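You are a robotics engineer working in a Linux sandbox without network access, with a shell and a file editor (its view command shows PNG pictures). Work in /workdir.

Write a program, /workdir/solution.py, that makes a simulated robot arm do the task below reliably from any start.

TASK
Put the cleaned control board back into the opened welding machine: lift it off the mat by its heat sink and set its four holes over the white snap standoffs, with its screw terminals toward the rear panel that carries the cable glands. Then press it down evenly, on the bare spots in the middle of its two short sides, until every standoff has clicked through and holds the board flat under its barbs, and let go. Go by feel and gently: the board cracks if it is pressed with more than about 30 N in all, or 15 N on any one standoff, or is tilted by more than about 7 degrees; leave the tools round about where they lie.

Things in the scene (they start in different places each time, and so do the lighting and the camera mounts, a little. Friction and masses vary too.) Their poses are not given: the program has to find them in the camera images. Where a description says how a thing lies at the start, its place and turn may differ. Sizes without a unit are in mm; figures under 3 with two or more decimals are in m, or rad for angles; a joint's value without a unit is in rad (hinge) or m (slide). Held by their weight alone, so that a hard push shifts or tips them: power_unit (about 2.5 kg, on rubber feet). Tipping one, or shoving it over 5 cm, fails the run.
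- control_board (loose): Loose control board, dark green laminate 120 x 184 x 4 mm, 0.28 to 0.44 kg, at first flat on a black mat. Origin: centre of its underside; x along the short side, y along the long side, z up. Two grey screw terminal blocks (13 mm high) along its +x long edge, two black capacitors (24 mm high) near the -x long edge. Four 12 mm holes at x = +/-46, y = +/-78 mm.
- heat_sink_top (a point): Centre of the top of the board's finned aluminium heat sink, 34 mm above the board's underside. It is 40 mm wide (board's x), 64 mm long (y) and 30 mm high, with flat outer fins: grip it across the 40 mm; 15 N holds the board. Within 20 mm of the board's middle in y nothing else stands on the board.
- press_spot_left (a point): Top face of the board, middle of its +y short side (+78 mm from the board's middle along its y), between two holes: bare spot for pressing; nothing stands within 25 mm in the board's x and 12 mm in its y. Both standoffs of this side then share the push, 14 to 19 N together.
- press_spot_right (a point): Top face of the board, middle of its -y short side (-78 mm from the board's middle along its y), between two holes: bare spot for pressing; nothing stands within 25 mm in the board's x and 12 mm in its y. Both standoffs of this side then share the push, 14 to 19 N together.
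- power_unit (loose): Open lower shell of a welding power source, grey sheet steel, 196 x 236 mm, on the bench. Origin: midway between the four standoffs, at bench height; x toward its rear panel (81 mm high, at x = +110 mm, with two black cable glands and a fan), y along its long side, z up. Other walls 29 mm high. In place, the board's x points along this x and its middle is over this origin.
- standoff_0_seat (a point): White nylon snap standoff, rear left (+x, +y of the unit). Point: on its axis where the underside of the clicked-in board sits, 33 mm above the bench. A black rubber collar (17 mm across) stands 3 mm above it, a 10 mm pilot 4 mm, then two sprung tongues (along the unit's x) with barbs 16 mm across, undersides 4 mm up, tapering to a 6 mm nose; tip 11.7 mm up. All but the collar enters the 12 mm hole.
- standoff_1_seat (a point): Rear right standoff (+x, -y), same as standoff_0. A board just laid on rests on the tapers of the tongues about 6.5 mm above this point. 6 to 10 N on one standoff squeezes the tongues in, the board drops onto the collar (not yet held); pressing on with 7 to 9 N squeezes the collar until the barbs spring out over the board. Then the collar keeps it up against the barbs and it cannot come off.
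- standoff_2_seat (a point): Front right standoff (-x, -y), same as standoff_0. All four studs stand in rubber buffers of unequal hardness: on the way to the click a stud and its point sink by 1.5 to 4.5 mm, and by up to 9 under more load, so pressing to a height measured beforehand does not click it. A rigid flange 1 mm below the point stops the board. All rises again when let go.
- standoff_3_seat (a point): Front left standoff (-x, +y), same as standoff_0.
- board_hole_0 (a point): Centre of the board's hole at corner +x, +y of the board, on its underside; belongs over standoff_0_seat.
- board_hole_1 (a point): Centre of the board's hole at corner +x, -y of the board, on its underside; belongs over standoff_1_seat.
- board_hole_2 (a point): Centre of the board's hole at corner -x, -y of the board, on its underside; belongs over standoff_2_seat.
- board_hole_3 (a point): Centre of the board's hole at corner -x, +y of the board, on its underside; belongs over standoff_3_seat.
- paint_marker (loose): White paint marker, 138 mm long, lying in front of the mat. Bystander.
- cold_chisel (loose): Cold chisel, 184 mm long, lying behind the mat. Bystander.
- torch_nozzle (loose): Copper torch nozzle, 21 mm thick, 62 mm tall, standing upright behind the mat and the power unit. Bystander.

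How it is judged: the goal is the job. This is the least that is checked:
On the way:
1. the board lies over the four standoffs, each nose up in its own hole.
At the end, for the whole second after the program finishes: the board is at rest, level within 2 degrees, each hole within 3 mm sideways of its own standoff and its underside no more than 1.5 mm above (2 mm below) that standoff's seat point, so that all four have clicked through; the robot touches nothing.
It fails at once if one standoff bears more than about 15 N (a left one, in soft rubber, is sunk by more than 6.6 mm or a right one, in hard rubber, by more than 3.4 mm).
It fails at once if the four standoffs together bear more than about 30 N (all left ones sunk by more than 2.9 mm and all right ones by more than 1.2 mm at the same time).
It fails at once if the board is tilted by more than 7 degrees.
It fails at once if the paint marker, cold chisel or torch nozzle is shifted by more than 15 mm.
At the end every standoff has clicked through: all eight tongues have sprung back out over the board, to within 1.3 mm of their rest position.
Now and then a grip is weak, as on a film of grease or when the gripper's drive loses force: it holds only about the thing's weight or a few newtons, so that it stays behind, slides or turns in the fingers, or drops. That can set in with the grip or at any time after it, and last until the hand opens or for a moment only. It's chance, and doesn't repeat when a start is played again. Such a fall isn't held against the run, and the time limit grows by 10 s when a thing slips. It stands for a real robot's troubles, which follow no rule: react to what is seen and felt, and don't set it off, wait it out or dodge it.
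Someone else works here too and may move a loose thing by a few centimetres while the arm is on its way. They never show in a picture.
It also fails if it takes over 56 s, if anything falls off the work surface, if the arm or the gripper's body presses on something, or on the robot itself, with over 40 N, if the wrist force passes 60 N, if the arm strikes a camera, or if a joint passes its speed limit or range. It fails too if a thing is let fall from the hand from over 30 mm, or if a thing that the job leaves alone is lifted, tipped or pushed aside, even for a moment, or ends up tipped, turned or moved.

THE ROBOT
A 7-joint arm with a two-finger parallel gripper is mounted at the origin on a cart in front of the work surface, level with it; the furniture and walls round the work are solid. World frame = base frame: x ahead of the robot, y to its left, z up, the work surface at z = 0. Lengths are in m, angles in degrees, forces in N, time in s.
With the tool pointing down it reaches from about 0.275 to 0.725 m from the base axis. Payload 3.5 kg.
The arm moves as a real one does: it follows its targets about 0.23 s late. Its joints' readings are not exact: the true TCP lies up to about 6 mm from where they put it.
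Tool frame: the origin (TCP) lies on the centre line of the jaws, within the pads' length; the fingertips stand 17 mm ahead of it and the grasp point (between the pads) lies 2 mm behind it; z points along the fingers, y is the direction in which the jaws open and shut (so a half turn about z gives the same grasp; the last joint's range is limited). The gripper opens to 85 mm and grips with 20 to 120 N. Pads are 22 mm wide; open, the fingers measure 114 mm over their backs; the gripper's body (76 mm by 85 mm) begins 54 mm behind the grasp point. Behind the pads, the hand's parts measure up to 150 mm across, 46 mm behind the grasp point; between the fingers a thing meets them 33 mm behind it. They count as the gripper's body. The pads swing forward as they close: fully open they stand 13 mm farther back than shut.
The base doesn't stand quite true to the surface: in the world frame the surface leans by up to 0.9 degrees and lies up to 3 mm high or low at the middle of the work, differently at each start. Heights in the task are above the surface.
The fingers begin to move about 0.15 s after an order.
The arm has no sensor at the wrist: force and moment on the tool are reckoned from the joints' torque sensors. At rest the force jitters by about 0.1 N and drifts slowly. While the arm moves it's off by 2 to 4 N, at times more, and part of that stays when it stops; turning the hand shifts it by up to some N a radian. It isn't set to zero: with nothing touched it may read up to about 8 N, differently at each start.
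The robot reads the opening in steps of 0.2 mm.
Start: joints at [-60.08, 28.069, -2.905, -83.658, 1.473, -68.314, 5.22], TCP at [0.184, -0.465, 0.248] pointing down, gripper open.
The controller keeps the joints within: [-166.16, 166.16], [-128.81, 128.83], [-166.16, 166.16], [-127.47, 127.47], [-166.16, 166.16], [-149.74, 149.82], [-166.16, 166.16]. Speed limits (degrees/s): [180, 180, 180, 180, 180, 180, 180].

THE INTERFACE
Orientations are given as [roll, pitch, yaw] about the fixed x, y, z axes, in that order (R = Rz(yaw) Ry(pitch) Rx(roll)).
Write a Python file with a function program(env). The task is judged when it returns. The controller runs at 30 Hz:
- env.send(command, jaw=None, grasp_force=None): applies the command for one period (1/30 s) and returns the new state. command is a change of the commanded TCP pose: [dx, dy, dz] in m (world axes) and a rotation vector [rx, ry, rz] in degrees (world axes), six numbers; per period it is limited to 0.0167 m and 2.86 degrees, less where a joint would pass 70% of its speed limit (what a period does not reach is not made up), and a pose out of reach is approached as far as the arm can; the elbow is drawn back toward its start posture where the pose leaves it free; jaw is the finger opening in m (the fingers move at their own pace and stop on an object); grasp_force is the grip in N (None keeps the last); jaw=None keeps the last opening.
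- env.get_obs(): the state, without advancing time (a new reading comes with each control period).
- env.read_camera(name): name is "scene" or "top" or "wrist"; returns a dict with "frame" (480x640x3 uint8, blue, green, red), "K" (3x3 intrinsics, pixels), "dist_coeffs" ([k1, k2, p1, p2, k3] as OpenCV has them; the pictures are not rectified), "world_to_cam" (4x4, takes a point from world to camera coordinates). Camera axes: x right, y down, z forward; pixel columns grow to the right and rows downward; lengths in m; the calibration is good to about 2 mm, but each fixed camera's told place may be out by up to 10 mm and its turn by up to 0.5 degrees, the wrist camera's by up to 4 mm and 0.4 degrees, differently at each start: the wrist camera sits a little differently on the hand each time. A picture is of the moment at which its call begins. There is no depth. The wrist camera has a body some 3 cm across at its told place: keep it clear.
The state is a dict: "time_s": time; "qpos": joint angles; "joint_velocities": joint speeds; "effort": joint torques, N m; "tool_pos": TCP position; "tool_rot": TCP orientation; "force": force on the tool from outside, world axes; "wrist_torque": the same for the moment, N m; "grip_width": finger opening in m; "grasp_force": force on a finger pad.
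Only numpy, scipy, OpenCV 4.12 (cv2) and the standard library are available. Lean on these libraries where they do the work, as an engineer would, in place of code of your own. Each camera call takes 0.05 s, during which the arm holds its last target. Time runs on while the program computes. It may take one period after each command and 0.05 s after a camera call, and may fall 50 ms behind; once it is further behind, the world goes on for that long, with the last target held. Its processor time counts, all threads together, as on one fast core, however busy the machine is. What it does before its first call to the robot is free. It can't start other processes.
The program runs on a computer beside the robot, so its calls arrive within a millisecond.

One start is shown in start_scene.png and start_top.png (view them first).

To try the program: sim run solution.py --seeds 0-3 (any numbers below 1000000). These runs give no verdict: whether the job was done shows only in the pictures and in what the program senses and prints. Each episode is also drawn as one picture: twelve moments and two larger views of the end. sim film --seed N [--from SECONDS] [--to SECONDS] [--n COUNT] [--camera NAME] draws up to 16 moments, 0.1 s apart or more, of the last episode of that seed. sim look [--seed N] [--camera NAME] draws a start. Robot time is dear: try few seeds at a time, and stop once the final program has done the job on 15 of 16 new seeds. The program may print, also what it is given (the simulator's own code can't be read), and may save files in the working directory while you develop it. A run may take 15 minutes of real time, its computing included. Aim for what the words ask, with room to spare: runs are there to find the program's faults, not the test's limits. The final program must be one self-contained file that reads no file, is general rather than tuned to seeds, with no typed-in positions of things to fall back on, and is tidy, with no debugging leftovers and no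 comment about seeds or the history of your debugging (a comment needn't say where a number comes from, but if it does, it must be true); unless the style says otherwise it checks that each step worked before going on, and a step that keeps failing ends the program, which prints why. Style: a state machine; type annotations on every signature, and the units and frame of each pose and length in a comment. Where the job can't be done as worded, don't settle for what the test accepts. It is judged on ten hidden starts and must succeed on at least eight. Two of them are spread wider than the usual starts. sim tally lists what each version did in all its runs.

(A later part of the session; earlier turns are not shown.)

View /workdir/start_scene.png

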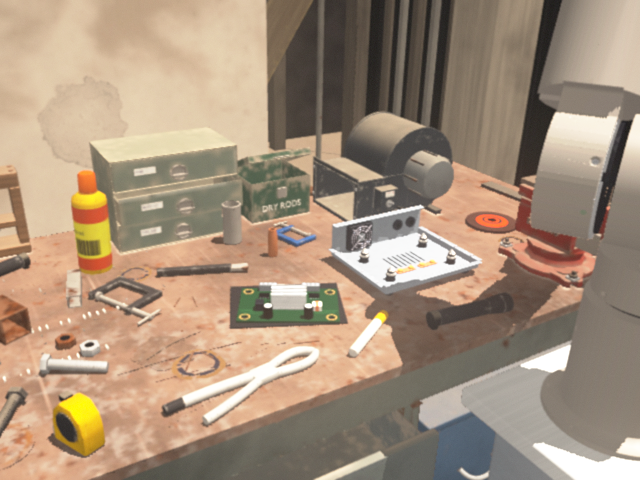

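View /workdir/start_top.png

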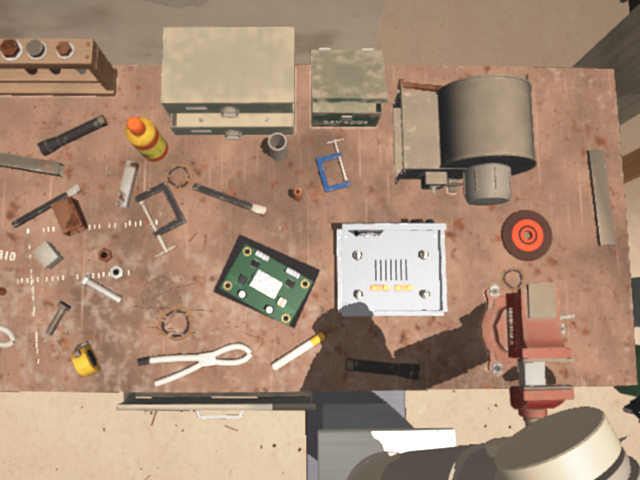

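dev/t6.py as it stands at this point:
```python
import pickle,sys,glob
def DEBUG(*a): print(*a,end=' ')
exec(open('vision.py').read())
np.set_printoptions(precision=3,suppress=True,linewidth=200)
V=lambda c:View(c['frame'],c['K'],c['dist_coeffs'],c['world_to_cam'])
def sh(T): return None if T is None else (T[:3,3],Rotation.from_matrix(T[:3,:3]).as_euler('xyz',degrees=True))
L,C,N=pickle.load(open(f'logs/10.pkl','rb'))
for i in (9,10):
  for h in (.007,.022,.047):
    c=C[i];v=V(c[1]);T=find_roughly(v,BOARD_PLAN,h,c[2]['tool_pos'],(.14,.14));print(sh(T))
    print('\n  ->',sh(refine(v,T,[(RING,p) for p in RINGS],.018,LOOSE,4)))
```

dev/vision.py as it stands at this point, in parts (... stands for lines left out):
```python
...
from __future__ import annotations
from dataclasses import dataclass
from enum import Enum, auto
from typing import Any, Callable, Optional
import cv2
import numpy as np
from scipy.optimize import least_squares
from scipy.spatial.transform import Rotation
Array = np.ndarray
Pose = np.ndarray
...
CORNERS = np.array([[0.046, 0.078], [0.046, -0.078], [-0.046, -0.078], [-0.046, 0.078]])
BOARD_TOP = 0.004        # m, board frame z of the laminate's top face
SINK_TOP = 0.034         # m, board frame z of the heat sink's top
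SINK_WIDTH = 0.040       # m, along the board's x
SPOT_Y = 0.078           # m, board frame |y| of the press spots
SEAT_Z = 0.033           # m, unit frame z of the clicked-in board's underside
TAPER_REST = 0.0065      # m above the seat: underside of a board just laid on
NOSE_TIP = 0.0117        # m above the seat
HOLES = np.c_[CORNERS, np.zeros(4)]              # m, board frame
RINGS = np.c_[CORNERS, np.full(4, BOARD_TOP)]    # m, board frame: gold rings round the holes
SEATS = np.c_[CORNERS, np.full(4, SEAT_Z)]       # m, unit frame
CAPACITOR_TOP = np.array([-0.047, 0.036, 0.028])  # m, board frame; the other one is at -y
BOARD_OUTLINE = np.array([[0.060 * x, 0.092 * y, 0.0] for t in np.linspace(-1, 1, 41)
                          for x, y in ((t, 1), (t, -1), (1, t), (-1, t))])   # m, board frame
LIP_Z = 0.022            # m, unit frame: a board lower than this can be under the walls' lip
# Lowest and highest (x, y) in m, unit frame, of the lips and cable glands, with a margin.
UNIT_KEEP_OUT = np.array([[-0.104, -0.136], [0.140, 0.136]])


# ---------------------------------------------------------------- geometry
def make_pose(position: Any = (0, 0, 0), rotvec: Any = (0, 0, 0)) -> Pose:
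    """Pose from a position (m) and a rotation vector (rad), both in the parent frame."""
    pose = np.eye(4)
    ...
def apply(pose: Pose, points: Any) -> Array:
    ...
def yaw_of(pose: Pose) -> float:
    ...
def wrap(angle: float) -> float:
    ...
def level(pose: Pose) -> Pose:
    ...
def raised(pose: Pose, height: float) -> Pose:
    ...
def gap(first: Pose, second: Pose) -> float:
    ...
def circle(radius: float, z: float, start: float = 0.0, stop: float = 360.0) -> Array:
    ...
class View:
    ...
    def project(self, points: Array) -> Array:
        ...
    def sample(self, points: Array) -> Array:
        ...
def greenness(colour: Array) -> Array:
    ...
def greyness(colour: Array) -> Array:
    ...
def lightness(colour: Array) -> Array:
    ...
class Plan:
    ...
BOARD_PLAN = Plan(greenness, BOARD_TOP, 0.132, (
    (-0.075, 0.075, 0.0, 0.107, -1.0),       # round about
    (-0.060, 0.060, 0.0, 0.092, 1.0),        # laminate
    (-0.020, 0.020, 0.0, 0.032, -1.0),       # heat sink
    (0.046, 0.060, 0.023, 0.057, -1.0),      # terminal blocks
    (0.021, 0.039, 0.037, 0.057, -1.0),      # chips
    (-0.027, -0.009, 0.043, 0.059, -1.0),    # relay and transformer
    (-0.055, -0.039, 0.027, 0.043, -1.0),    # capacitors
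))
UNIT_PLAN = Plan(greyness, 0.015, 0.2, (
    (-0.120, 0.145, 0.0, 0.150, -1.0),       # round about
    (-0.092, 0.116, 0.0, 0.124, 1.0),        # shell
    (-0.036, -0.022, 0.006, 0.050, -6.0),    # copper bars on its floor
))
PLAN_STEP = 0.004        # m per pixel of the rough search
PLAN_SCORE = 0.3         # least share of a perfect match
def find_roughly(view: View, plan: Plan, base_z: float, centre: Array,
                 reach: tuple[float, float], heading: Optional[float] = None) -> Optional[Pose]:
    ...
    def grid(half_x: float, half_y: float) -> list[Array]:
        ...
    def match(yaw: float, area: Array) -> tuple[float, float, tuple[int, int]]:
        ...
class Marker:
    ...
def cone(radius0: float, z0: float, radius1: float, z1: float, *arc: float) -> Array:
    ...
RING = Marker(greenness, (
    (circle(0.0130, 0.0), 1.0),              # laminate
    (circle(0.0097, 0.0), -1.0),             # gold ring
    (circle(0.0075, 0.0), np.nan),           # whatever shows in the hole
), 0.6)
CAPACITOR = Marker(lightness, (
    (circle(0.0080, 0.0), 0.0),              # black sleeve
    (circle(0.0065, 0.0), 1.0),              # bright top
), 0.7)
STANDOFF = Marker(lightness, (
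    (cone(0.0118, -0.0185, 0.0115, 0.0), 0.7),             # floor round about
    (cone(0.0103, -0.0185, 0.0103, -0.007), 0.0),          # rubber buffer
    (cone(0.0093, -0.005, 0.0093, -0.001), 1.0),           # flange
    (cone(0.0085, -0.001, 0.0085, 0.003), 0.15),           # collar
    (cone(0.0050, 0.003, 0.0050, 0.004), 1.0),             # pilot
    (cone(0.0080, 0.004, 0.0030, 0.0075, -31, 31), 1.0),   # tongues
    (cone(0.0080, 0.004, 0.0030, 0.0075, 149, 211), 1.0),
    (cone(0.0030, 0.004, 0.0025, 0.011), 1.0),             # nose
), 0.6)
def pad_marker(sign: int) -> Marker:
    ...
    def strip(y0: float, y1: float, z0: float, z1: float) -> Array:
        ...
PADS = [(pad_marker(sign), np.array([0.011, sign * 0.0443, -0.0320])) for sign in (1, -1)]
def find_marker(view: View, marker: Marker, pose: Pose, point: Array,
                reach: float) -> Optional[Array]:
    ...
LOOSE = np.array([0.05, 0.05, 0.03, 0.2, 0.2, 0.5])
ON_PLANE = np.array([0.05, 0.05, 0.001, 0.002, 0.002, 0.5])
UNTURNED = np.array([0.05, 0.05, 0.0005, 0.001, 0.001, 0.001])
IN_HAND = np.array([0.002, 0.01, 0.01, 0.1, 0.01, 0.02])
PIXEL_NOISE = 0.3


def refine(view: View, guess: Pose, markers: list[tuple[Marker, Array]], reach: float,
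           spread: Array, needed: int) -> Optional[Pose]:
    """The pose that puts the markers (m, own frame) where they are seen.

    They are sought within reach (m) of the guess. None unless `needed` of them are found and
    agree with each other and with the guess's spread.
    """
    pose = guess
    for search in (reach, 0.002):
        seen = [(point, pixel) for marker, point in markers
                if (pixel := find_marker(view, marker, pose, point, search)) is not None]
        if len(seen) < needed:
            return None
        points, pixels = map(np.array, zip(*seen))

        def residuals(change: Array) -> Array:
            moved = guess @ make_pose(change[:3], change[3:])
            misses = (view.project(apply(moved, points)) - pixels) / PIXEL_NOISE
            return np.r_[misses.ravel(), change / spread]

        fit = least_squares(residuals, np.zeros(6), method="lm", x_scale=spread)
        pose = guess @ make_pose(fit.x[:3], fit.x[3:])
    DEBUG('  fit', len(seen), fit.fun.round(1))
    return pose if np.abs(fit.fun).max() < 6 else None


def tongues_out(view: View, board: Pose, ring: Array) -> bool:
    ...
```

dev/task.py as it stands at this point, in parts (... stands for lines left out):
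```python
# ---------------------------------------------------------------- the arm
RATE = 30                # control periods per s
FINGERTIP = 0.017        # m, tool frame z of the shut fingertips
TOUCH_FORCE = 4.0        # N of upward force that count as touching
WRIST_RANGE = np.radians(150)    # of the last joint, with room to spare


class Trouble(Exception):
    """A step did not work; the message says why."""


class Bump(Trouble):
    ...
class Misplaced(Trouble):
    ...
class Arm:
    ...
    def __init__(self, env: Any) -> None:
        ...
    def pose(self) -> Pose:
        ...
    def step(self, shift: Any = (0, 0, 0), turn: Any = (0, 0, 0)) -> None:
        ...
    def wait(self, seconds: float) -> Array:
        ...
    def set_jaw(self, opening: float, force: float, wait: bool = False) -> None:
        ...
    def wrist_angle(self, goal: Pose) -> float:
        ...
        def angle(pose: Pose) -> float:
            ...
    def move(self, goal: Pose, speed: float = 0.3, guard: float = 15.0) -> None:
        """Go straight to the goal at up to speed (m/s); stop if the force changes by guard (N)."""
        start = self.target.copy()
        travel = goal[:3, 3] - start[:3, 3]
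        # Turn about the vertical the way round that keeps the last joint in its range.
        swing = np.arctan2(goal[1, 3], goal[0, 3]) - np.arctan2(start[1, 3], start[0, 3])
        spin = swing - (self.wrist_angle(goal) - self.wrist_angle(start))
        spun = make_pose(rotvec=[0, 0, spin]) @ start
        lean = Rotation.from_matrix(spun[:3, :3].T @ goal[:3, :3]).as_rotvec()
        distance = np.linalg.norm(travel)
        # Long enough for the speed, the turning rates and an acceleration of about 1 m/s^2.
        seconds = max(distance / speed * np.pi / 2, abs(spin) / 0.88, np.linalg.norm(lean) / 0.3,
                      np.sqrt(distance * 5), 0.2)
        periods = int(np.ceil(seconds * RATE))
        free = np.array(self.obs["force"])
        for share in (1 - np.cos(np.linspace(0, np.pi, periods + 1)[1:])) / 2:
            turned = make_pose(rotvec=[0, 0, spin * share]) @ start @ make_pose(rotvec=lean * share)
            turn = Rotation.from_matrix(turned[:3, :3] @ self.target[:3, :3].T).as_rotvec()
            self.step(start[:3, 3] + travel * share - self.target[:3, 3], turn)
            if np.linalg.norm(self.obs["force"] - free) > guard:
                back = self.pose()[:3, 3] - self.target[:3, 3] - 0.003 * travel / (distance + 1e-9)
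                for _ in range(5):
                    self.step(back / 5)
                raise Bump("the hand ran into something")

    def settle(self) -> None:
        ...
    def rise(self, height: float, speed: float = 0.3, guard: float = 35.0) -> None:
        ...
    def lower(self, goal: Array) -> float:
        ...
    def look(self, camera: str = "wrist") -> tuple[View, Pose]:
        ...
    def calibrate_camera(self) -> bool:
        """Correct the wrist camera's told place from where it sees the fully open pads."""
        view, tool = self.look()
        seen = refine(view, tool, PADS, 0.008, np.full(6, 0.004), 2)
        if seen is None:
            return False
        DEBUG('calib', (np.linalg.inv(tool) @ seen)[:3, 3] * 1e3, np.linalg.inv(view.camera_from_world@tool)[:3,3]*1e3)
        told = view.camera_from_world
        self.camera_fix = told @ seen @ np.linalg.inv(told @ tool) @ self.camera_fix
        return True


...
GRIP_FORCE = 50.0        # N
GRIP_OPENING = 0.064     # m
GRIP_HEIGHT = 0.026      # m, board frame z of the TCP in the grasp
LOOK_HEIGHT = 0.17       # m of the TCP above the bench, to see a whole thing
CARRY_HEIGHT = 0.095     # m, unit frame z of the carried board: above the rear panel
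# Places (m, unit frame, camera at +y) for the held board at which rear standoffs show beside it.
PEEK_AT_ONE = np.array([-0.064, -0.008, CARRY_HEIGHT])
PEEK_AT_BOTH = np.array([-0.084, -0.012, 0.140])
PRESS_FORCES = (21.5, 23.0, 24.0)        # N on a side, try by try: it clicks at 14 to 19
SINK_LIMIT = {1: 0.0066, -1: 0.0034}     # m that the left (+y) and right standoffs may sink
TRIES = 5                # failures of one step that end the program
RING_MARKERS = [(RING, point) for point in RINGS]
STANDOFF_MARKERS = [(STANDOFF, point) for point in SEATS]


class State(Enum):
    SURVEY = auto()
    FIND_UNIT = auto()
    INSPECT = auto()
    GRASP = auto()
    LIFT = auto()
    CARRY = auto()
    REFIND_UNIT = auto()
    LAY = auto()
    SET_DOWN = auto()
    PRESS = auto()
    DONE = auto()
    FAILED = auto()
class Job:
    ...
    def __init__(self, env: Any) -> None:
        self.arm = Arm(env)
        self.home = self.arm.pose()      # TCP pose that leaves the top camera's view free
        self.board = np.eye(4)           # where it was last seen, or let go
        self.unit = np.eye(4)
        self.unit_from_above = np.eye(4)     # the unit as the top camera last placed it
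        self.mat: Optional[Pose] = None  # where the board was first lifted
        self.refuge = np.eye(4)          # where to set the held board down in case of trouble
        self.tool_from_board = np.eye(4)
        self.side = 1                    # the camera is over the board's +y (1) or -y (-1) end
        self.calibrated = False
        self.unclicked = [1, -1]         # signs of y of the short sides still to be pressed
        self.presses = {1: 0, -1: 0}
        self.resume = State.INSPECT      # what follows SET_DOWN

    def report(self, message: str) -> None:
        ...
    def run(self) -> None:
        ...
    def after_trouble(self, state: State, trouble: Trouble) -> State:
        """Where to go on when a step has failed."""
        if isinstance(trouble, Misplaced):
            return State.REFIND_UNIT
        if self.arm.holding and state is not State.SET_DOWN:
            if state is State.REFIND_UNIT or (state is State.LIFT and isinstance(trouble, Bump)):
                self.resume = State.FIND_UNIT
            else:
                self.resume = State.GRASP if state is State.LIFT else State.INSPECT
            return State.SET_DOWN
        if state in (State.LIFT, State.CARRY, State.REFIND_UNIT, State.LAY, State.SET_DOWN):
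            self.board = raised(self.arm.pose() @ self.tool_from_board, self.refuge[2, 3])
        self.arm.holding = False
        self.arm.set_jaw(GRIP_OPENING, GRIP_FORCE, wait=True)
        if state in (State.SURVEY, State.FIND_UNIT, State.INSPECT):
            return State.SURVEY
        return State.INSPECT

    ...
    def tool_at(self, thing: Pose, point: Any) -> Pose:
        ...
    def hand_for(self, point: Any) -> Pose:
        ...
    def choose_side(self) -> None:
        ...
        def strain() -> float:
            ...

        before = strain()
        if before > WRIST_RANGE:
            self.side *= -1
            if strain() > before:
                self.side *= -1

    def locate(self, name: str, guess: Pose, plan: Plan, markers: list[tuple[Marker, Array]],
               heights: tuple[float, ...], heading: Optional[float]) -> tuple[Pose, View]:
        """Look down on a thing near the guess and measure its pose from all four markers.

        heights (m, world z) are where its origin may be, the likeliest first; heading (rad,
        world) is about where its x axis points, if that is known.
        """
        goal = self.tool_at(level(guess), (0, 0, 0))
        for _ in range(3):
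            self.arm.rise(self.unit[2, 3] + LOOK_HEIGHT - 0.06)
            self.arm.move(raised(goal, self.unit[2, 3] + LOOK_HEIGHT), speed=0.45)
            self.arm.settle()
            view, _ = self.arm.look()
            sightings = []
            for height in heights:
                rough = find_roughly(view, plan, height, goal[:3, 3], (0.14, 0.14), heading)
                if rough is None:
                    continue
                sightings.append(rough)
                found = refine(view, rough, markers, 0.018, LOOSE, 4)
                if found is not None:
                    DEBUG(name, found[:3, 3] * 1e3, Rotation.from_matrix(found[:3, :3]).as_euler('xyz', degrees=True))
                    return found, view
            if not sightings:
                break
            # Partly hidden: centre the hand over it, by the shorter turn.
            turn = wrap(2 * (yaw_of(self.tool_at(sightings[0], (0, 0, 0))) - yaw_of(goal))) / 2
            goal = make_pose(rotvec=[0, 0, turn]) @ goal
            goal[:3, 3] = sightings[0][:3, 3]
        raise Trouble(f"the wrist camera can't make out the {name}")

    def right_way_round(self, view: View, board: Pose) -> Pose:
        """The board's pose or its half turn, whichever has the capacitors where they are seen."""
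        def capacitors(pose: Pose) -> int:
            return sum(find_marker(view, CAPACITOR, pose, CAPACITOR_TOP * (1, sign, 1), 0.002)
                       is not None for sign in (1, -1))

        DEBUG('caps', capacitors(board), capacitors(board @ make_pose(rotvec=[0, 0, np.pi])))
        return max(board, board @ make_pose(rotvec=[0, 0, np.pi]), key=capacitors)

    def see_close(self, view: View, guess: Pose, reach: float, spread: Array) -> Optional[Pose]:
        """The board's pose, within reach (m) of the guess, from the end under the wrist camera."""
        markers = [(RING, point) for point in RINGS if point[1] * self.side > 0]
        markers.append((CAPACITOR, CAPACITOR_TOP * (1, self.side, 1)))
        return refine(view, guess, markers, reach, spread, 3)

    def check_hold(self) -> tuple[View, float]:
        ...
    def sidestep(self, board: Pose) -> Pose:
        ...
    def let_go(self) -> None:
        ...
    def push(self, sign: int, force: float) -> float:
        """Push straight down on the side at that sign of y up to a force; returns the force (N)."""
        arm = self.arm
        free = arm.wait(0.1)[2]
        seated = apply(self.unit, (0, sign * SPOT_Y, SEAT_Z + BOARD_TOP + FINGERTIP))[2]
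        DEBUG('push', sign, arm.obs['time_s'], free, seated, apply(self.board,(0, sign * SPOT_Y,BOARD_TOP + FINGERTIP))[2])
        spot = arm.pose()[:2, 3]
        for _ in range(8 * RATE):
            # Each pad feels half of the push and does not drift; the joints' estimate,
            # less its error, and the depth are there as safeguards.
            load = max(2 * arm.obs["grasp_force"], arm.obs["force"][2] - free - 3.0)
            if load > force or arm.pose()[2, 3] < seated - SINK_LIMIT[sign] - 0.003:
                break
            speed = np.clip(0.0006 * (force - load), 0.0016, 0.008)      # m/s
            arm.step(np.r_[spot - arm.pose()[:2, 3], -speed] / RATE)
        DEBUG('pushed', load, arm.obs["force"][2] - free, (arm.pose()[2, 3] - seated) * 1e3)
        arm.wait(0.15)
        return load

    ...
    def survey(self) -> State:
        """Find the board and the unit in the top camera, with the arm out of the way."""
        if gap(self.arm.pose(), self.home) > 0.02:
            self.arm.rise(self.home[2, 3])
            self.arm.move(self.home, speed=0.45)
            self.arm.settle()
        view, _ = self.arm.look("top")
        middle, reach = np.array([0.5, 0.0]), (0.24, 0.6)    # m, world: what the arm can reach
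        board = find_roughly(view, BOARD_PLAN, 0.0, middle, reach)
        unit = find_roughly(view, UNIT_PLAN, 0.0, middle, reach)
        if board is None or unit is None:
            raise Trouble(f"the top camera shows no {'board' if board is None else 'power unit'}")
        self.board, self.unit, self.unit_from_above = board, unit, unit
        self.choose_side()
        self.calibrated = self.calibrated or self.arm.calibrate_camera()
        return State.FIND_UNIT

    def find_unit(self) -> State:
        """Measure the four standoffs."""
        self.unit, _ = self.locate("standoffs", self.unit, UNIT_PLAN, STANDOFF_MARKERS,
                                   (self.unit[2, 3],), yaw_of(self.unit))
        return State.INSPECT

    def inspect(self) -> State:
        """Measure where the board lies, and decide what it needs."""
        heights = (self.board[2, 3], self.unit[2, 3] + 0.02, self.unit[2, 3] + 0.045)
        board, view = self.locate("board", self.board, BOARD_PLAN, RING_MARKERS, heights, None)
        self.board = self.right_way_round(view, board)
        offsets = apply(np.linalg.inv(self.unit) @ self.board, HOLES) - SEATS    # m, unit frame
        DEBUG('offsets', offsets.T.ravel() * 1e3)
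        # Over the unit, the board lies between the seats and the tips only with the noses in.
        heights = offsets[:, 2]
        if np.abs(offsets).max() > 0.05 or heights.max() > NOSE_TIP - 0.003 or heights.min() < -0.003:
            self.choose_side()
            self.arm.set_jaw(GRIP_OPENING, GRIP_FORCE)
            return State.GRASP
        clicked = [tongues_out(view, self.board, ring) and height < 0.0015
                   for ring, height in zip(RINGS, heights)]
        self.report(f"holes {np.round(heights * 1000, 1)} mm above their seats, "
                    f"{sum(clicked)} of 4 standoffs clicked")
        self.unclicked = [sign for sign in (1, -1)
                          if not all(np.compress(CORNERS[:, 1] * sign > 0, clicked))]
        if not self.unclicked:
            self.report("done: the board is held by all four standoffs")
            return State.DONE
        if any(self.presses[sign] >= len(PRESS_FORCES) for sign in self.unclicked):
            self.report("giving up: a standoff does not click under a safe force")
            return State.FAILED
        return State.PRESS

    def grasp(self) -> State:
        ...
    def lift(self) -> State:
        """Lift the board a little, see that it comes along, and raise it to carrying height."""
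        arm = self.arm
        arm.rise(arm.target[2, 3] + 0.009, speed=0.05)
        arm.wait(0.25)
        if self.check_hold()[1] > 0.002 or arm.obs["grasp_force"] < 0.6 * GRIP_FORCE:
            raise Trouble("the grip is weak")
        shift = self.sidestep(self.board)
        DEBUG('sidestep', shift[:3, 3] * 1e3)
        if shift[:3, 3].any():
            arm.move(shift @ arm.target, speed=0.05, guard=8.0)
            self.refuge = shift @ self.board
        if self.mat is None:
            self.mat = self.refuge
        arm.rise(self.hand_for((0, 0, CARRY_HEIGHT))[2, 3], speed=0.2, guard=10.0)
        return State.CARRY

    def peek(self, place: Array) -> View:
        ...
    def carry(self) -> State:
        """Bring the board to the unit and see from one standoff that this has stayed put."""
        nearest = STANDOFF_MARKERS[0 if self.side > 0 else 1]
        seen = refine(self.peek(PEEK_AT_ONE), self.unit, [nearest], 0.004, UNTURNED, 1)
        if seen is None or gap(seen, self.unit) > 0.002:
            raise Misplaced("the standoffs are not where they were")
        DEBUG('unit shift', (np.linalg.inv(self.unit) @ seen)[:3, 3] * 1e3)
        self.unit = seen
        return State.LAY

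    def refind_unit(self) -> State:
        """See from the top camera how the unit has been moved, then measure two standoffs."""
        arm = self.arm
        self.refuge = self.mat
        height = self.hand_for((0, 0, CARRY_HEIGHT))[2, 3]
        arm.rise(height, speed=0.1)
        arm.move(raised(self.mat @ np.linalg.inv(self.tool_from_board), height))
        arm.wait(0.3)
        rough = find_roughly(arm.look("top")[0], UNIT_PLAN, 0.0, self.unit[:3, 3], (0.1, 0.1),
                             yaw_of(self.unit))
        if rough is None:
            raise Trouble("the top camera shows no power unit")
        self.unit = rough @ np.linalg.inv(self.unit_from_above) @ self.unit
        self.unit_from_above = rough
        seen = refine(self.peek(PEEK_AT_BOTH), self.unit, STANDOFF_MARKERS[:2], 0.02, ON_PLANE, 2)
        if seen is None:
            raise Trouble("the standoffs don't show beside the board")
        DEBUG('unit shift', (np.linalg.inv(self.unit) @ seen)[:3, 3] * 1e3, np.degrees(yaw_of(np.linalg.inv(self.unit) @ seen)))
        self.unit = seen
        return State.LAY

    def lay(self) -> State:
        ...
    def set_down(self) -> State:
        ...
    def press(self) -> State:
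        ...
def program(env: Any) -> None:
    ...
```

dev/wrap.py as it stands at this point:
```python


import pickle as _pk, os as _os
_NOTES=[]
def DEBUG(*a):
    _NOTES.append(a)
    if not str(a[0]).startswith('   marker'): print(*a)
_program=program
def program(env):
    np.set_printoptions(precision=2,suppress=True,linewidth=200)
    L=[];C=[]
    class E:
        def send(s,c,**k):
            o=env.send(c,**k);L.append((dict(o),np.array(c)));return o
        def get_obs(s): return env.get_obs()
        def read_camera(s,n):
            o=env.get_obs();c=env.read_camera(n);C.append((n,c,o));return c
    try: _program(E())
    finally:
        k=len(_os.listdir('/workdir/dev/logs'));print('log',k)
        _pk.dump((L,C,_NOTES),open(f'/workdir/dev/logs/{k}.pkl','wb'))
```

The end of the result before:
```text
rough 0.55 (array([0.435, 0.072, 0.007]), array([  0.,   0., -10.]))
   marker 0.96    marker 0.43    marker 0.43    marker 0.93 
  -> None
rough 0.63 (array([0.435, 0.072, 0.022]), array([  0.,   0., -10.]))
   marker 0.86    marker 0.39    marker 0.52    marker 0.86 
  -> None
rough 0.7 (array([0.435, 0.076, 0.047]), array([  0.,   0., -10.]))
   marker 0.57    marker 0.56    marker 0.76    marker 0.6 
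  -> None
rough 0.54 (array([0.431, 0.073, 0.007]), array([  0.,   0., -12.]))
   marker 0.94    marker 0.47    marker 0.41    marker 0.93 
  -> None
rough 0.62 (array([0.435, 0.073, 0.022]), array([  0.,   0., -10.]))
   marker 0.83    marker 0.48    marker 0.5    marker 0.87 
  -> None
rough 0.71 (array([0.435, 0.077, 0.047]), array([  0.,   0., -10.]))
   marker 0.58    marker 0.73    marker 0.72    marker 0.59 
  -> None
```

```bash
cd /workdir/dev; python3 - <<'E'
s=open('vision.py').read()
a=s.index('def refine(');b=s.index('        def residuals')
s=s[:a]+'''def refine(view: View, guess: Pose, markers: list[tuple[Marker, Array]], reach: float,
           spread: Array, lifts: tuple[float, ...] = (0.0,)) -> Optional[Pose]:
    """The pose that puts the markers (m, own frame) where they are seen.

    Each is sought within reach (m) of the guess, lifted by each of lifts (m, own z) in turn.
    None unless all are found and agree with each other and with the guess's spread.
    """
    pose = guess
    points = np.array([point for _, point in markers])
    for search, tries in ((reach, lifts), (0.003, (0.0,))):
        pixels = []
        for marker, point in markers:
            finds = (find_marker(view, marker, pose, point + (0, 0, lift), search) for lift in tries)
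            pixels.append(next((pixel for pixel in finds if pixel is not None), None))
            if pixels[-1] is None:
                return None

'''+s[b:]
s=s.replace("DEBUG('  fit', len(seen),","DEBUG('  fit',")
open('vision.py','w').write(s)
s=open('task.py').read()
a=s.index('    def locate(');b=s.index('    def right_way_round(')
s=s[:a]+'''    def locate(self, name: str, guess: Pose, plan: Plan, markers: list[tuple[Marker, Array]],
               heading: Optional[float]) -> tuple[Pose, View]:
        """Look down on a thing near the guess and measure its pose, even if it lies aslant.

        heading (rad, world) is about where its x axis points, if that is known.
        """
        arm, overhead = self.arm, (0, -0.004 * self.side, 0)     # m, the thing's frame
        goal = self.tool_at(level(guess), overhead)
        for attempt in range(3):
            arm.rise(self.unit[2, 3] + LOOK_HEIGHT - 0.06)
            arm.move(raised(goal, self.unit[2, 3] + LOOK_HEIGHT + 0.02 * attempt), speed=0.45)
            arm.settle()
            view, _ = arm.look()
            rough = find_roughly(view, plan, guess[2, 3], goal[:3, 3], (0.14, 0.14), heading)
            if rough is None:
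                break
            found = refine(view, rough, markers, 0.018, LOOSE, (0.0, 0.02, -0.02, 0.04, -0.04, 0.06))
            if found is not None:
                DEBUG(name, found[:3, 3] * 1e3, Rotation.from_matrix(found[:3, :3]).as_euler('xyz', degrees=True))
                return found, view
            # Partly hidden: centre the hand over it, by the shorter turn, and look from higher up.
            if np.cos(yaw_of(rough) - yaw_of(guess)) < 0:
                rough = rough @ HALF_TURN
            goal = self.tool_at(rough, overhead)
        raise Trouble(f"the wrist camera can't make out the {name}")

'''+s[b:]
s=s.replace("board @ make_pose(rotvec=[0, 0, np.pi])","board @ HALF_TURN")
s=s.replace("RING_MARKERS = [","HALF_TURN = make_pose(rotvec=[0, 0, np.pi])\nRING_MARKERS = [")
s=s.replace('''STANDOFF_MARKERS,
                                   (self.unit[2, 3],), yaw_of(self.unit))''','''STANDOFF_MARKERS,
                                   yaw_of(self.unit))
        self.unit_measured = True''')
s=s.replace('''        heights = (self.board[2, 3], self.unit[2, 3] + 0.02, self.unit[2, 3] + 0.045)
''','').replace("RING_MARKERS, heights, None)","RING_MARKERS, None)")
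s=s.replace("np.full(6, 0.004), 2)","np.full(6, 0.004))").replace("reach, spread, 3)","reach, spread)").replace("UNTURNED, 1)","UNTURNED)").replace("ON_PLANE, 2)","ON_PLANE)")
s=s.replace("        self.unit_from_above = np.eye(4) ","        self.unit_measured = False       # by the wrist camera\n        self.unit_from_above = np.eye(4) ")
old=s[s.index("        board = find_roughly(view, BOARD_PLAN, 0.0"):s.index("    def find_unit")]
s=s.replace(old,'''        board = find_roughly(view, BOARD_PLAN, 0.0, middle, reach)
        if board is None:
            raise Trouble("the top camera shows no board")
        self.board = board
        if self.unit_measured:
            return State.INSPECT
        unit = find_roughly(view, UNIT_PLAN, 0.0, middle, reach)
        if unit is None:
            raise Trouble("the top camera shows no power unit")
        self.unit = self.unit_from_above = unit
        self.choose_side()
        return State.FIND_UNIT

''')
s=s.replace('''        """Measure the four standoffs."""
''','''        """Measure the four standoffs."""
        self.unit_measured = False
''')
s=s.replace('''        view, _ = self.arm.look("top")
        middle''','''        if not self.calibrated and self.arm.obs["grip_width"] > 0.084:
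            self.calibrated = self.arm.calibrate_camera()
            if not self.calibrated:
                self.report("the pads don't show: using the wrist camera's told place")
        view, _ = self.arm.look("top")
        middle''')
s=s.replace("self.board = raised(self.arm.pose() @ self.tool_from_board, self.refuge[2, 3])","self.board = raised(self.arm.pose() @ self.tool_from_board, self.unit[2, 3] + 0.02)")
s=s.replace("PRESS_FORCES = (21.5, 23.0, 24.0)        # N on a side, try by try: it clicks at 14 to 19","PRESS_FORCES = (21.0, 22.5, 23.5)        # N on a side, try by try; the arm's lag adds about 2")
s=s.replace('''        arm.wait(0.15)
        return load''','''        for _ in range(5):
            arm.step()
            load = max(load, 2 * arm.obs["grasp_force"])
        return load''').replace('up to a force; returns the force (N)."""','up to a force (N); returns the peak."""')
open('task.py','w').write(s)
E
sed -i 's/LOOSE,4)/LOOSE,(0,.02,-.02,.04,-.04,.06))/' t6.py; python3 t6.py | grep -- '->'
mk(){ (cat vision.py task.py wrap.py; echo "WHEN='$2';DELAY=$3"; cat inj.py) > $1.py; }
mk ia carry 0.85; mk ib carry 1.15; mk ic lay 0.15;
cd ..; for a in "ia 10" "ib 14" "ic 15" "ia 16"; do set -- $a; sim run dev/$1.py --seeds $2 | grep -v -e settle -e ' fit' -e dips -e 'push' -e caps -e hold; done
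```

```text
  -> (array([0.435, 0.074, 0.028]), array([-13.984,   0.401, -10.046]))
  -> (array([0.435, 0.074, 0.028]), array([-13.996,   0.364, -10.034]))
  -> (array([0.435, 0.074, 0.028]), array([-14.071,   0.365, -10.031]))
  -> (array([0.435, 0.074, 0.028]), array([-13.744,   0.431, -10.049]))
  -> (array([0.435, 0.074, 0.028]), array([-13.688,   0.418, -10.041]))
  -> (array([0.435, 0.074, 0.028]), array([-13.827,   0.464, -10.055]))
seed 10: ran (39.81 s, 0.59 s of it while the program computed)
  peaks (forces smoothed over 0.04 s; joint_speed as a share of its limit): {'wrist_N': 23.79, 'joint_speed': 0.34}
  printed:
    == SURVEY 0.00
    calib [-2.43 -2.45  0.67] [  81.27   -5.23 -126.12]
    rough 0.66
    rough 0.83
    == FIND_UNIT 0.05
    rough 0.59
    standoffs [480.58 -81.36   2.69] [ 0.31  0.19 -8.45]
    == INSPECT 3.56
    rough 0.71
    board [463.13 256.17   6.91] [ 0.55  0.4  -9.61]
    offsets [-65.33 -68.47 -68.45 -65.31 330.37 330.4  332.25 332.22 -30.62 -31.3  -30.98 -30.3 ]
    == GRASP 5.69
    pregrasp gap 0.7339961347613524
    in hand 0.039009999999999996 [ 0.93 -0.1  26.92] [ 0.22  0.07 -0.07]
    == LIFT 8.62
    sidestep [-0.  0.  0.]
    == CARRY 9.96
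    INJECT 10.825
     11.4 s  CARRY failed: the board fell out of the hand
    == INSPECT 12.09
    rough 0.47
    rough 0.63
    board [437.96  75.49  29.01] [-14.01   0.25 -10.19]
    offsets [-63.05 -67.6  -67.55 -63.01 145.17 150.08 152.87 147.95 -27.03  11.55  11.62 -26.96]
    == GRASP 14.62
    pregrasp gap 1.1155644777268163
    in hand 0.039009999999999996 [ 0.43 -0.09 27.17] [ 0.37 -0.02 -0.16]
    == LIFT 17.42
    sidestep [0. 0. 0.]
    == CARRY 18.65
    unit shift [ 0.15 -0.57  0.  ]
    == LAY 19.98
    lower [ 0.3   0.15 -0.49] 4.4575516616624515
    == INSPECT 24.03
    rough 0.78
    board [480.84 -82.12  40.9 ] [ 0.19  0.24 -8.42]
    offsets [0.04 0.13 0.13 0.04 0.09 0.09 0.03 0.03 5.02 5.35 5.42 5.1 ]
     25.8 s  holes [5.  5.3 5.4 5.1] mm above their seats, 0 of 4 standoffs clicked
    == PRESS 25.80
     31.0 s  pressed the left side with 21.9 N
     36.2 s  pressed the right side with 22.7 N
    == INSPECT 36.78
    rough 0.67
    board [481.24 -82.09  35.06] [ 0.19  0.2  -8.61]
    offsets [ 0.72  0.28  0.28  0.72 -0.02 -0.02  0.24  0.24 -0.79 -0.47 -0.46 -0.78]
     38.2 s  holes [-0.8 -0.5 -0.5 -0.8] mm above their seats, 4 of 4 standoffs clicked
     38.2 s  done: the board is held by all four standoffs
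    log 14
seed 10 drawn, picture: /workdir/pics/film_17_10.png
1 run
seed 14: ran (41.6 s, 0.42 s of it while the program computed)
  peaks (forces smoothed over 0.04 s; joint_speed as a share of its limit): {'wrist_N': 23.23, 'joint_speed': 0.35}
  printed:
    == SURVEY 0.00
    calib [-1.72  1.1  -2.05] [  81.27   -5.22 -126.12]
    rough 0.71
    rough 0.84
    == FIND_UNIT 0.05
    rough 0.6
    standoffs [489.7  -45.53   2.83] [-0.15 -0.69  7.98]
    == INSPECT 4.57
    rough 0.75
    board [567.86 316.3    3.45] [ 0.12 -0.52  4.64]
    offsets [132.13 123.04 123.19 132.29 344.65 344.92 350.28 350.02 -32.87 -33.47 -33.19 -32.59]
    == GRASP 6.76
    pregrasp gap 0.7694481491274262
    in hand 0.039176 [-0.51 -0.19 26.07] [-0.09  0.07  0.05]
    == LIFT 9.89
    sidestep [0. 0. 0.]
    == CARRY 11.26
    INJECT 12.425
     13.0 s  CARRY failed: the board fell out of the hand
    == INSPECT 13.69
    rough 0.39
    rough 0.62
    board [479.99 102.97  25.66] [-15.99  -0.27   7.41]
    offsets [ 11.88  10.68  10.69  11.88 144.92 150.86 151.78 145.84 -31.57  11.04  11.7  -30.9 ]
    == GRASP 16.64
    pregrasp gap 0.7633369471524062
    in hand 0.039009999999999996 [-0.35 -0.09 26.21] [-0.32  0.1   0.08]
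    == LIFT 19.44
    sidestep [0. 0. 0.]
    == CARRY 20.68
    unit shift [-0.2  -0.67 -0.  ]
    == LAY 22.24
    lower [-0.06  0.08 -0.89] 4.350552469630024
    == INSPECT 26.25
    rough 0.74
    board [489.4  -45.94  40.74] [-0.4  -0.51  7.92]
    offsets [0.39 0.21 0.21 0.39 0.16 0.16 0.26 0.26 4.41 5.12 5.41 4.7 ]
     27.9 s  holes [4.4 5.1 5.4 4.7] mm above their seats, 0 of 4 standoffs clicked
    == PRESS 27.92
     33.0 s  pressed the left side with 22.0 N
     38.2 s  pressed the right side with 22.5 N
    == INSPECT 38.73
    rough 0.63
    board [489.78 -45.87  34.92] [-0.36 -0.6   7.78]
    offsets [ 0.9   0.34  0.34  0.9   0.08  0.08  0.41  0.41 -1.28 -0.7  -0.56 -1.14]
     40.1 s  holes [-1.3 -0.7 -0.6 -1.1] mm above their seats, 4 of 4 standoffs clicked
     40.1 s  done: the board is held by all four standoffs
    log 15
seed 14 drawn, picture: /workdir/pics/film_18_14.png
1 run
seed 15: ran (47.65 s, 0.47 s of it while the program computed)
  peaks (forces smoothed over 0.04 s; joint_speed as a share of its limit): {'wrist_N': 23.78, 'joint_speed': 0.56}
  printed:
    == SURVEY 0.00
    calib [ 0.75 -3.43 -3.57] [  81.26   -5.22 -126.11]
    rough 0.73
    rough 0.81
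    == FIND_UNIT 0.05
    rough 0.61
    standoffs [487.83 -71.92  -2.96] [  0.7   -0.31 -10.83]
    == INSPECT 4.23
    rough 0.75
    board [464.51 413.01   4.13] [ 0.77 -0.17 -4.99]
    offsets [-122.12 -106.26 -105.78 -121.64  476.25  477.06  467.7   466.89  -31.09  -31.38  -31.05  -30.76]
    == GRASP 6.62
    pregrasp gap 0.2681702629991879
    in hand 0.039176 [ 0.08 -0.13 25.74] [-0.21  0.08 -0.  ]
    == LIFT 9.65
    sidestep [-0.  0.  0.]
    == CARRY 10.95
    unit shift [-0.31 -0.33 -0.  ]
    == LAY 13.98
    INJECT 14.1667
     14.7 s  LAY failed: the board fell out of the hand
    == INSPECT 15.43
    rough 0.38
    board [366.47 -60.43  15.17] [ -2.44 -16.42  -0.58]
    offsets [-136.41 -110.49 -105.47 -131.39   -4.14   -1.76  -17.77  -20.15   -5.46    2.66  -22.68  -30.79]
    == GRASP 16.97
    pregrasp gap 1.057122871108214
    in hand 0.039176 [-0.05 -0.1  25.56] [-0.78  0.15 -0.05]
    == LIFT 20.90
     21.5 s  the board has slipped by 2 mm in the fingers
     21.5 s  LIFT failed: the grip is weak
    == SET_DOWN 21.52
    lower [ 0.48  0.23 -7.16] 4.285841029405441
    == GRASP 22.53
    pregrasp gap 5.550616050967456
    in hand 0.039009999999999996 [ 0.18  0.23 28.1 ] [ 0.91  0.11 -0.26]
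    == LIFT 25.17
    sidestep [0. 0. 0.]
    == CARRY 26.43
     28.0 s  the board has slipped by 2 mm in the fingers
    unit shift [-0.16 -0.1  -0.  ]
    == LAY 28.00
    lower [-0.25  0.11 -1.59] 4.783753429199111
    == INSPECT 31.98
    rough 0.63
    board [487.53 -72.82  34.41] [  0.27  -0.32 -10.8 ]
    offsets [ 0.5   0.59  0.59  0.5  -0.03 -0.03 -0.08 -0.09  3.8   4.97  4.96  3.79]
     33.8 s  holes [3.8 5.  5.  3.8] mm above their seats, 0 of 4 standoffs clicked
    == PRESS 33.82
     39.0 s  pressed the left side with 21.9 N
     44.2 s  pressed the right side with 22.5 N
    == INSPECT 44.75
    rough 0.51
    board [488.09 -72.76  28.61] [  0.27  -0.28 -10.95]
    offsets [ 1.23  0.89  0.89  1.23 -0.07 -0.06  0.14  0.13 -2.04 -0.87 -0.81 -1.98]
     46.1 s  holes [-2.  -0.9 -0.8 -2. ] mm above their seats, 4 of 4 standoffs clicked
     46.1 s  done: the board is held by all four standoffs
    log 16
seed 15 drawn, picture: /workdir/pics/film_19_15.png
1 run
seed 16: ran (40.55 s, 0.43 s of it while the program computed)
  peaks (forces smoothed over 0.04 s; joint_speed as a share of its limit): {'wrist_N': 22.9, 'joint_speed': 0.19}; upsets: ['power_unit was moved 20 mm at 2.3 s']
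  printed:
    == SURVEY 0.00
    calib [-1.99 -0.61 -3.52] [  81.26   -5.22 -126.12]
    rough 0.72
    rough 0.78
    == FIND_UNIT 0.05
    rough 0.63
    standoffs [581.28  -3.56   6.14] [-0.3  -0.26 -3.83]
    == INSPECT 4.42
    rough 0.72
    board [591.12 236.59   6.43] [-0.23 -0.29 28.01]
    offsets [-54.3   28.    41.84 -40.46 252.79 276.27 227.74 204.26 -31.05 -31.47 -31.83 -31.41]
    == GRASP 6.41
    pregrasp gap 0.7022991364229317
    in hand 0.039176 [-0.37 -0.16 26.17] [0.03 0.04 0.  ]
    == LIFT 9.24
    sidestep [ 0.24  6.   -0.03]
    == CARRY 10.81
    INJECT 11.675
     12.2 s  CARRY failed: the board fell out of the hand
    == INSPECT 12.94
    rough 0.55
    rough 0.61
    board [539.21  40.49  42.33] [9.66 6.29 4.16]
    offsets [-54.7  -36.28 -34.79 -53.21  45.61  49.05  36.28  32.84  11.83 -15.05  -4.62  22.26]
    == GRASP 15.14
    pregrasp gap 1.1195938940952985
    in hand 0.039009999999999996 [-0.35 -0.11 26.7 ] [-0.15  0.01  0.02]
    == LIFT 17.94
    sidestep [0. 0. 0.]
    == CARRY 19.14
    unit shift [-0.05 -0.09 -0.  ]
    == LAY 20.34
    lower [ 0.23  0.03 -0.16] 4.4513888735998615
    == INSPECT 24.58
    rough 0.77
    board [581.28  -3.47  43.96] [-0.39 -0.33 -3.76]
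    offsets [ 0.12  0.31  0.31  0.12  0.04  0.04 -0.07 -0.07  4.74  5.01  4.9   4.63]
     26.2 s  holes [4.7 5.  4.9 4.6] mm above their seats, 0 of 4 standoffs clicked
    == PRESS 26.25
     31.6 s  pressed the left side with 21.7 N
     37.0 s  pressed the right side with 22.2 N
    == INSPECT 37.61
    rough 0.67
    board [581.92  -3.59  38.18] [-0.42 -0.38 -3.95]
    offsets [ 0.99  0.67  0.68  0.99 -0.16 -0.16  0.02  0.02 -1.03 -0.69 -0.88 -1.23]
     39.1 s  holes [-1.  -0.7 -0.9 -1.2] mm above their seats, 4 of 4 standoffs clicked
     39.1 s  done: the board is held by all four standoffs
    log 17
seed 16 drawn, picture: /workdir/pics/film_20_16.png
1 run
```

```bash
cd /workdir/dev; python3 - <<'E'
import pickle,numpy as np,cv2
D=pickle.load(open('p0.pkl','rb'))
cv2.imwrite('../m.png',np.hstack([cv2.resize(D['scene']['frame'][130:330,440:640],None,fx=4,fy=4),cv2.resize(D['top']['frame'][230:430,440:640],None,fx=4,fy=4)]))
s=open('task.py').read()
s=s.replace('''            if np.linalg.norm(self.obs["force"] - free) > guard:
''','''            DEBUG('   marker', 'force', guard, np.linalg.norm(self.obs["force"] - free) - TURN_DRIFT * abs(spin) * share, self.obs['time_s'])
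            if np.linalg.norm(self.obs["force"] - free) > guard + TURN_DRIFT * abs(spin) * share:
''').replace("WRIST_RANGE =","TURN_DRIFT = 6.0         # N per rad by which turning the hand may shift the force reading\nWRIST_RANGE =")
old=s[s.index("        offsets = apply(np.linalg.inv(self.unit) @ self.board"):s.index("            self.choose_side()\n            self.arm.set_jaw")]
s=s.replace(old,'''        unit_from_board = np.linalg.inv(self.unit) @ self.board
        offsets = apply(unit_from_board, HOLES) - SEATS          # m, unit frame
        DEBUG('offsets', offsets.T.ravel() * 1e3)
        heights = offsets[:, 2]
        # Square over the unit, the board can lie well below the tips only with the noses in.
        if (np.abs(offsets).max() > 0.05 or abs(yaw_of(unit_from_board)) > 0.04
                or heights.max() > NOSE_TIP - 0.0035):
''')
s=s.replace("            arm.move(shift @ arm.target, speed=0.05, guard=8.0)","            arm.move(raised(shift @ arm.target, arm.target[2, 3] + 0.006), speed=0.05, guard=8.0)")
open('task.py','w').write(s)
s=open('vision.py').read()
s=s.replace("[[-0.104, -0.136], [0.140, 0.136]]","[[-0.101, -0.132], [0.140, 0.132]]")
open('vision.py','w').write(s)
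E
cat vision.py task.py wrap.py > dev.py; cd ..; sim run dev/dev.py --seeds 1,20,21,22 | grep -e seed -e peaks -e ' s  ' -e log -e sidestep -e lower
cd dev; python3 - <<'E'
import pickle,numpy as np
for k in range(18,22):
    L,C,N=pickle.load(open(f'logs/{k}.pkl','rb'));g={}
    for n in N:
        if len(n)>2 and isinstance(n[1],str) and n[1]=='force': g[n[2]]=max(g.get(n[2],(0,0)),(round(n[3],1),round(n[4],1)))
    print(k,{a:tuple(map(float,b)) for a,b in g.items()}, 'min marker',sorted(n[1] for n in N if n[0]=='   marker' and len(n)==2)[:12])
E
```

View /workdir/m.png

```text
seed 1: ran (33.39 s, 0.38 s of it while the program computed)
  peaks (forces smoothed over 0.04 s; joint_speed as a share of its limit): {'wrist_N': 22.89, 'joint_speed': 0.4}
    sidestep [-1.34  8.9   0.04]
    lower [0.1  0.06 0.05] 4.148656951588294
     19.2 s  holes [4.5 5.2 5.2 4.6] mm above their seats, 0 of 4 standoffs clicked
     24.5 s  pressed the left side with 21.8 N
     29.9 s  pressed the right side with 22.3 N
     32.0 s  holes [-1.2 -0.6 -0.7 -1.2] mm above their seats, 4 of 4 standoffs clicked
     32.0 s  done: the board is held by all four standoffs
    log 21
seed 20: ran (34.73 s, 0.61 s of it while the program computed)
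  peaks (forces smoothed over 0.04 s; joint_speed as a share of its limit): {'wrist_N': 23.1, 'joint_speed': 0.19}; upsets: ['power_unit was moved 26 mm at 2.5 s']
    sidestep [-1.07  7.93 -0.09]
    lower [ 0.17 -0.02 -1.05] 4.772905612385072
     20.8 s  holes [4.8 5.4 5.4 4.9] mm above their seats, 0 of 4 standoffs clicked
     25.9 s  pressed the left side with 21.9 N
     31.2 s  pressed the right side with 22.3 N
     33.2 s  holes [-1.  -0.4 -0.4 -1. ] mm above their seats, 4 of 4 standoffs clicked
     33.2 s  done: the board is held by all four standoffs
    log 19
seed 21: ran (32.73 s, 0.42 s of it while the program computed)
  peaks (forces smoothed over 0.04 s; joint_speed as a share of its limit): {'wrist_N': 22.95, 'joint_speed': 0.22}
    sidestep [-0.  0. -0.]
    lower [ 0.28  0.04 -0.34] 4.292974052340268
     18.7 s  holes [4.8 5.4 5.3 4.6] mm above their seats, 0 of 4 standoffs clicked
     24.0 s  pressed the left side with 21.8 N
     29.2 s  pressed the right side with 22.4 N
     31.3 s  holes [-1.1 -0.5 -0.6 -1.2] mm above their seats, 4 of 4 standoffs clicked
     31.3 s  done: the board is held by all four standoffs
    log 20
seed 22: ran (33.42 s, 0.44 s of it while the program computed)
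  peaks (forces smoothed over 0.04 s; joint_speed as a share of its limit): {'wrist_N': 23.18, 'joint_speed': 0.24}
    sidestep [-0.  0.  0.]
    lower [0.23 0.11 0.08] 2.3984113501322195
     19.4 s  holes [4.9 5.4 5.4 4.8] mm above their seats, 0 of 4 standoffs clicked
     24.8 s  pressed the left side with 21.9 N
     29.9 s  pressed the right side with 22.3 N
     32.0 s  holes [-0.9 -0.5 -0.4 -0.8] mm above their seats, 4 of 4 standoffs clicked
     32.0 s  done: the board is held by all four standoffs
    log 18
seed 1 drawn, picture: /workdir/pics/film_24_1.png
seed 20 drawn, picture: /workdir/pics/film_24_20.png
seed 21 drawn, picture: /workdir/pics/film_24_21.png
seed 22 drawn, picture: /workdir/pics/film_24_22.png
18 {15.0: (5.3, 20.0), 10.0: (2.7, 11.1), 35.0: (26.4, 30.3), 8.0: (3.0, 15.1)} min marker [0.33, 0.33, 0.34, 0.34, 0.34, 0.34, 0.44, 0.44, 0.51, 0.51, 0.54, 0.54]
19 {15.0: (3.6, 9.3), 10.0: (2.9, 11.1), 35.0: (26.5, 31.6), 8.0: (2.5, 16.5)} min marker [0.24, 0.25, 0.25, 0.26, 0.3, 0.31, 0.43, 0.43, 0.43, 0.43, 0.44, 0.45]
20 {15.0: (4.5, 7.1), 10.0: (4.2, 10.5), 35.0: (26.0, 24.4), 8.0: (2.4, 14.5)} min marker [0.29, 0.29, 0.3, 0.3, 0.39, 0.39, 0.39, 0.39, 0.41, 0.41, 0.43, 0.43]
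21 {15.0: (3.8, 7.0), 10.0: (3.4, 26.2), 35.0: (26.1, 30.3), 8.0: (3.0, 14.4)} min marker [0.33, 0.33, 0.37, 0.37, 0.42, 0.42, 0.42, 0.42, 0.51, 0.51, 0.58, 0.58]
```

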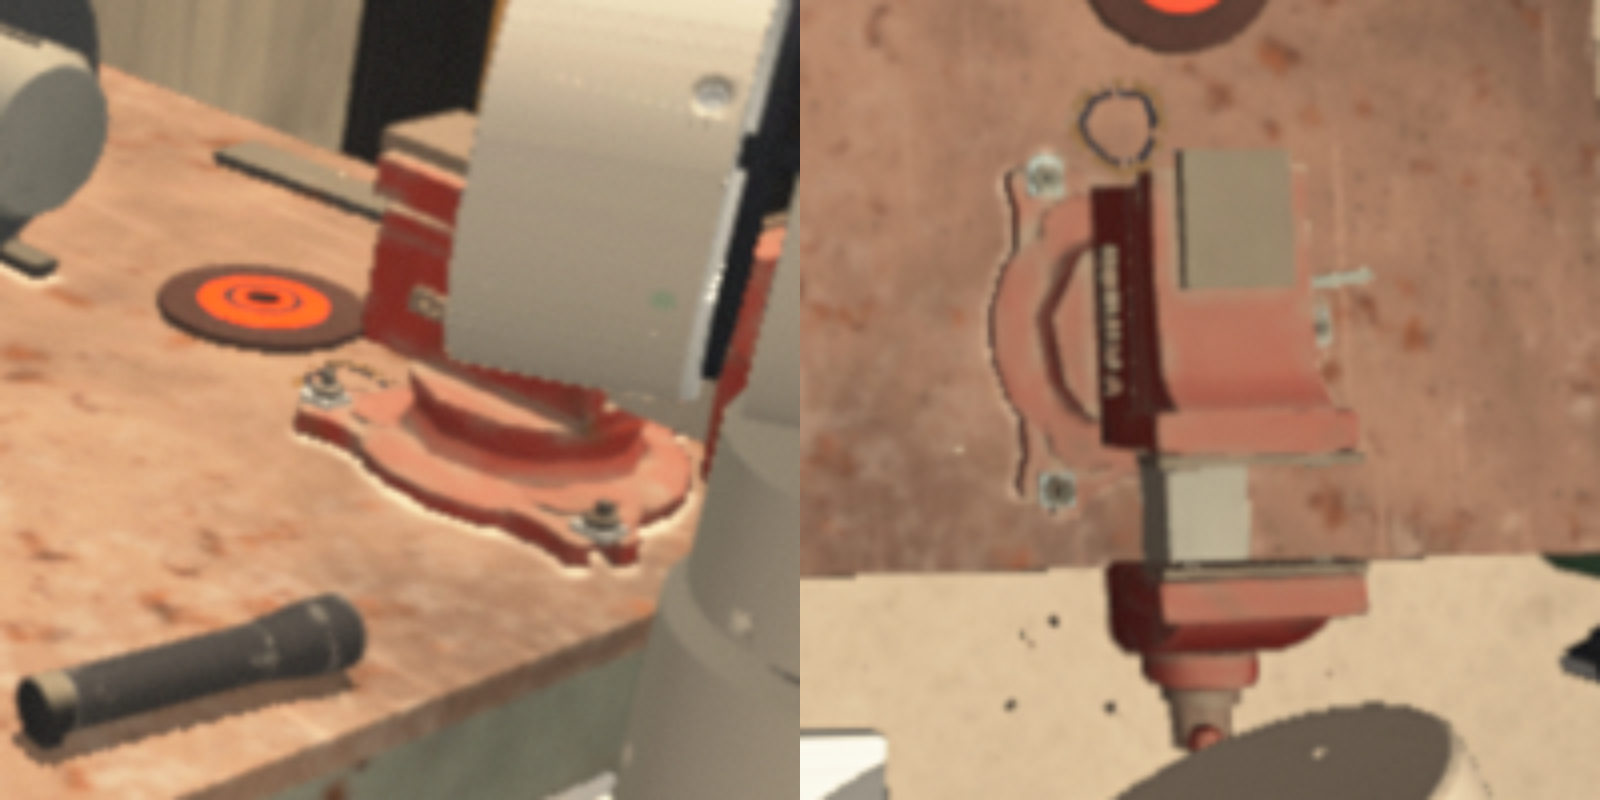

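```bash
cd /workdir/dev; python3 - <<'E'
import pickle,numpy as np,cv2
D=pickle.load(open('p0.pkl','rb'))
def ray(n,u,v):
    c=D[n];p=cv2.undistortPoints(np.array([[[u,v]]],float),c['K'],c['dist_coeffs'])[0,0];T=np.linalg.inv(c['world_to_cam']);return T[:3,3],T[:3,:3]@np.r_[p,1]
def tri(a,b):
    s=np.linalg.lstsq(np.c_[a[1],-b[1]],b[0]-a[0],rcond=None)[0];return (a[0]+s[0]*a[1]).round(3),(b[0]+s[1]*b[1]).round(3)
print('anvil',tri(ray('scene',440+385/4,130+130/4),ray('top',440+382/4,230+152/4)))
for u,v in((360,415),(560,415),(365,610),(565,610)):
    o,d=ray('top',440+u/4,230+v/4);print((o+d*(.17-o[2])/d[2]).round(3))
for k in (13,17):
    L,C,N=pickle.load(open(f'logs/{k}.pkl','rb'));print([o['tool_pos'].round(3).tolist() for o,_ in L[10:70:8]])
E
```

```text
anvil (array([ 0.474, -0.268,  0.164]), array([ 0.472, -0.27 ,  0.165]))
[ 0.337 -0.251  0.17 ]
[ 0.335 -0.356  0.17 ]
[ 0.238 -0.25   0.17 ]
[ 0.235 -0.355  0.17 ]
[[0.187, -0.463, 0.248], [0.199, -0.447, 0.245], [0.222, -0.419, 0.239], [0.254, -0.381, 0.232], [0.292, -0.334, 0.222], [0.334, -0.283, 0.212], [0.377, -0.232, 0.203], [0.415, -0.182, 0.192]]
[[0.186, -0.461, 0.247], [0.201, -0.443, 0.245], [0.228, -0.411, 0.24], [0.265, -0.366, 0.232], [0.31, -0.311, 0.223], [0.359, -0.251, 0.213], [0.407, -0.19, 0.204], [0.454, -0.133, 0.194]]
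```

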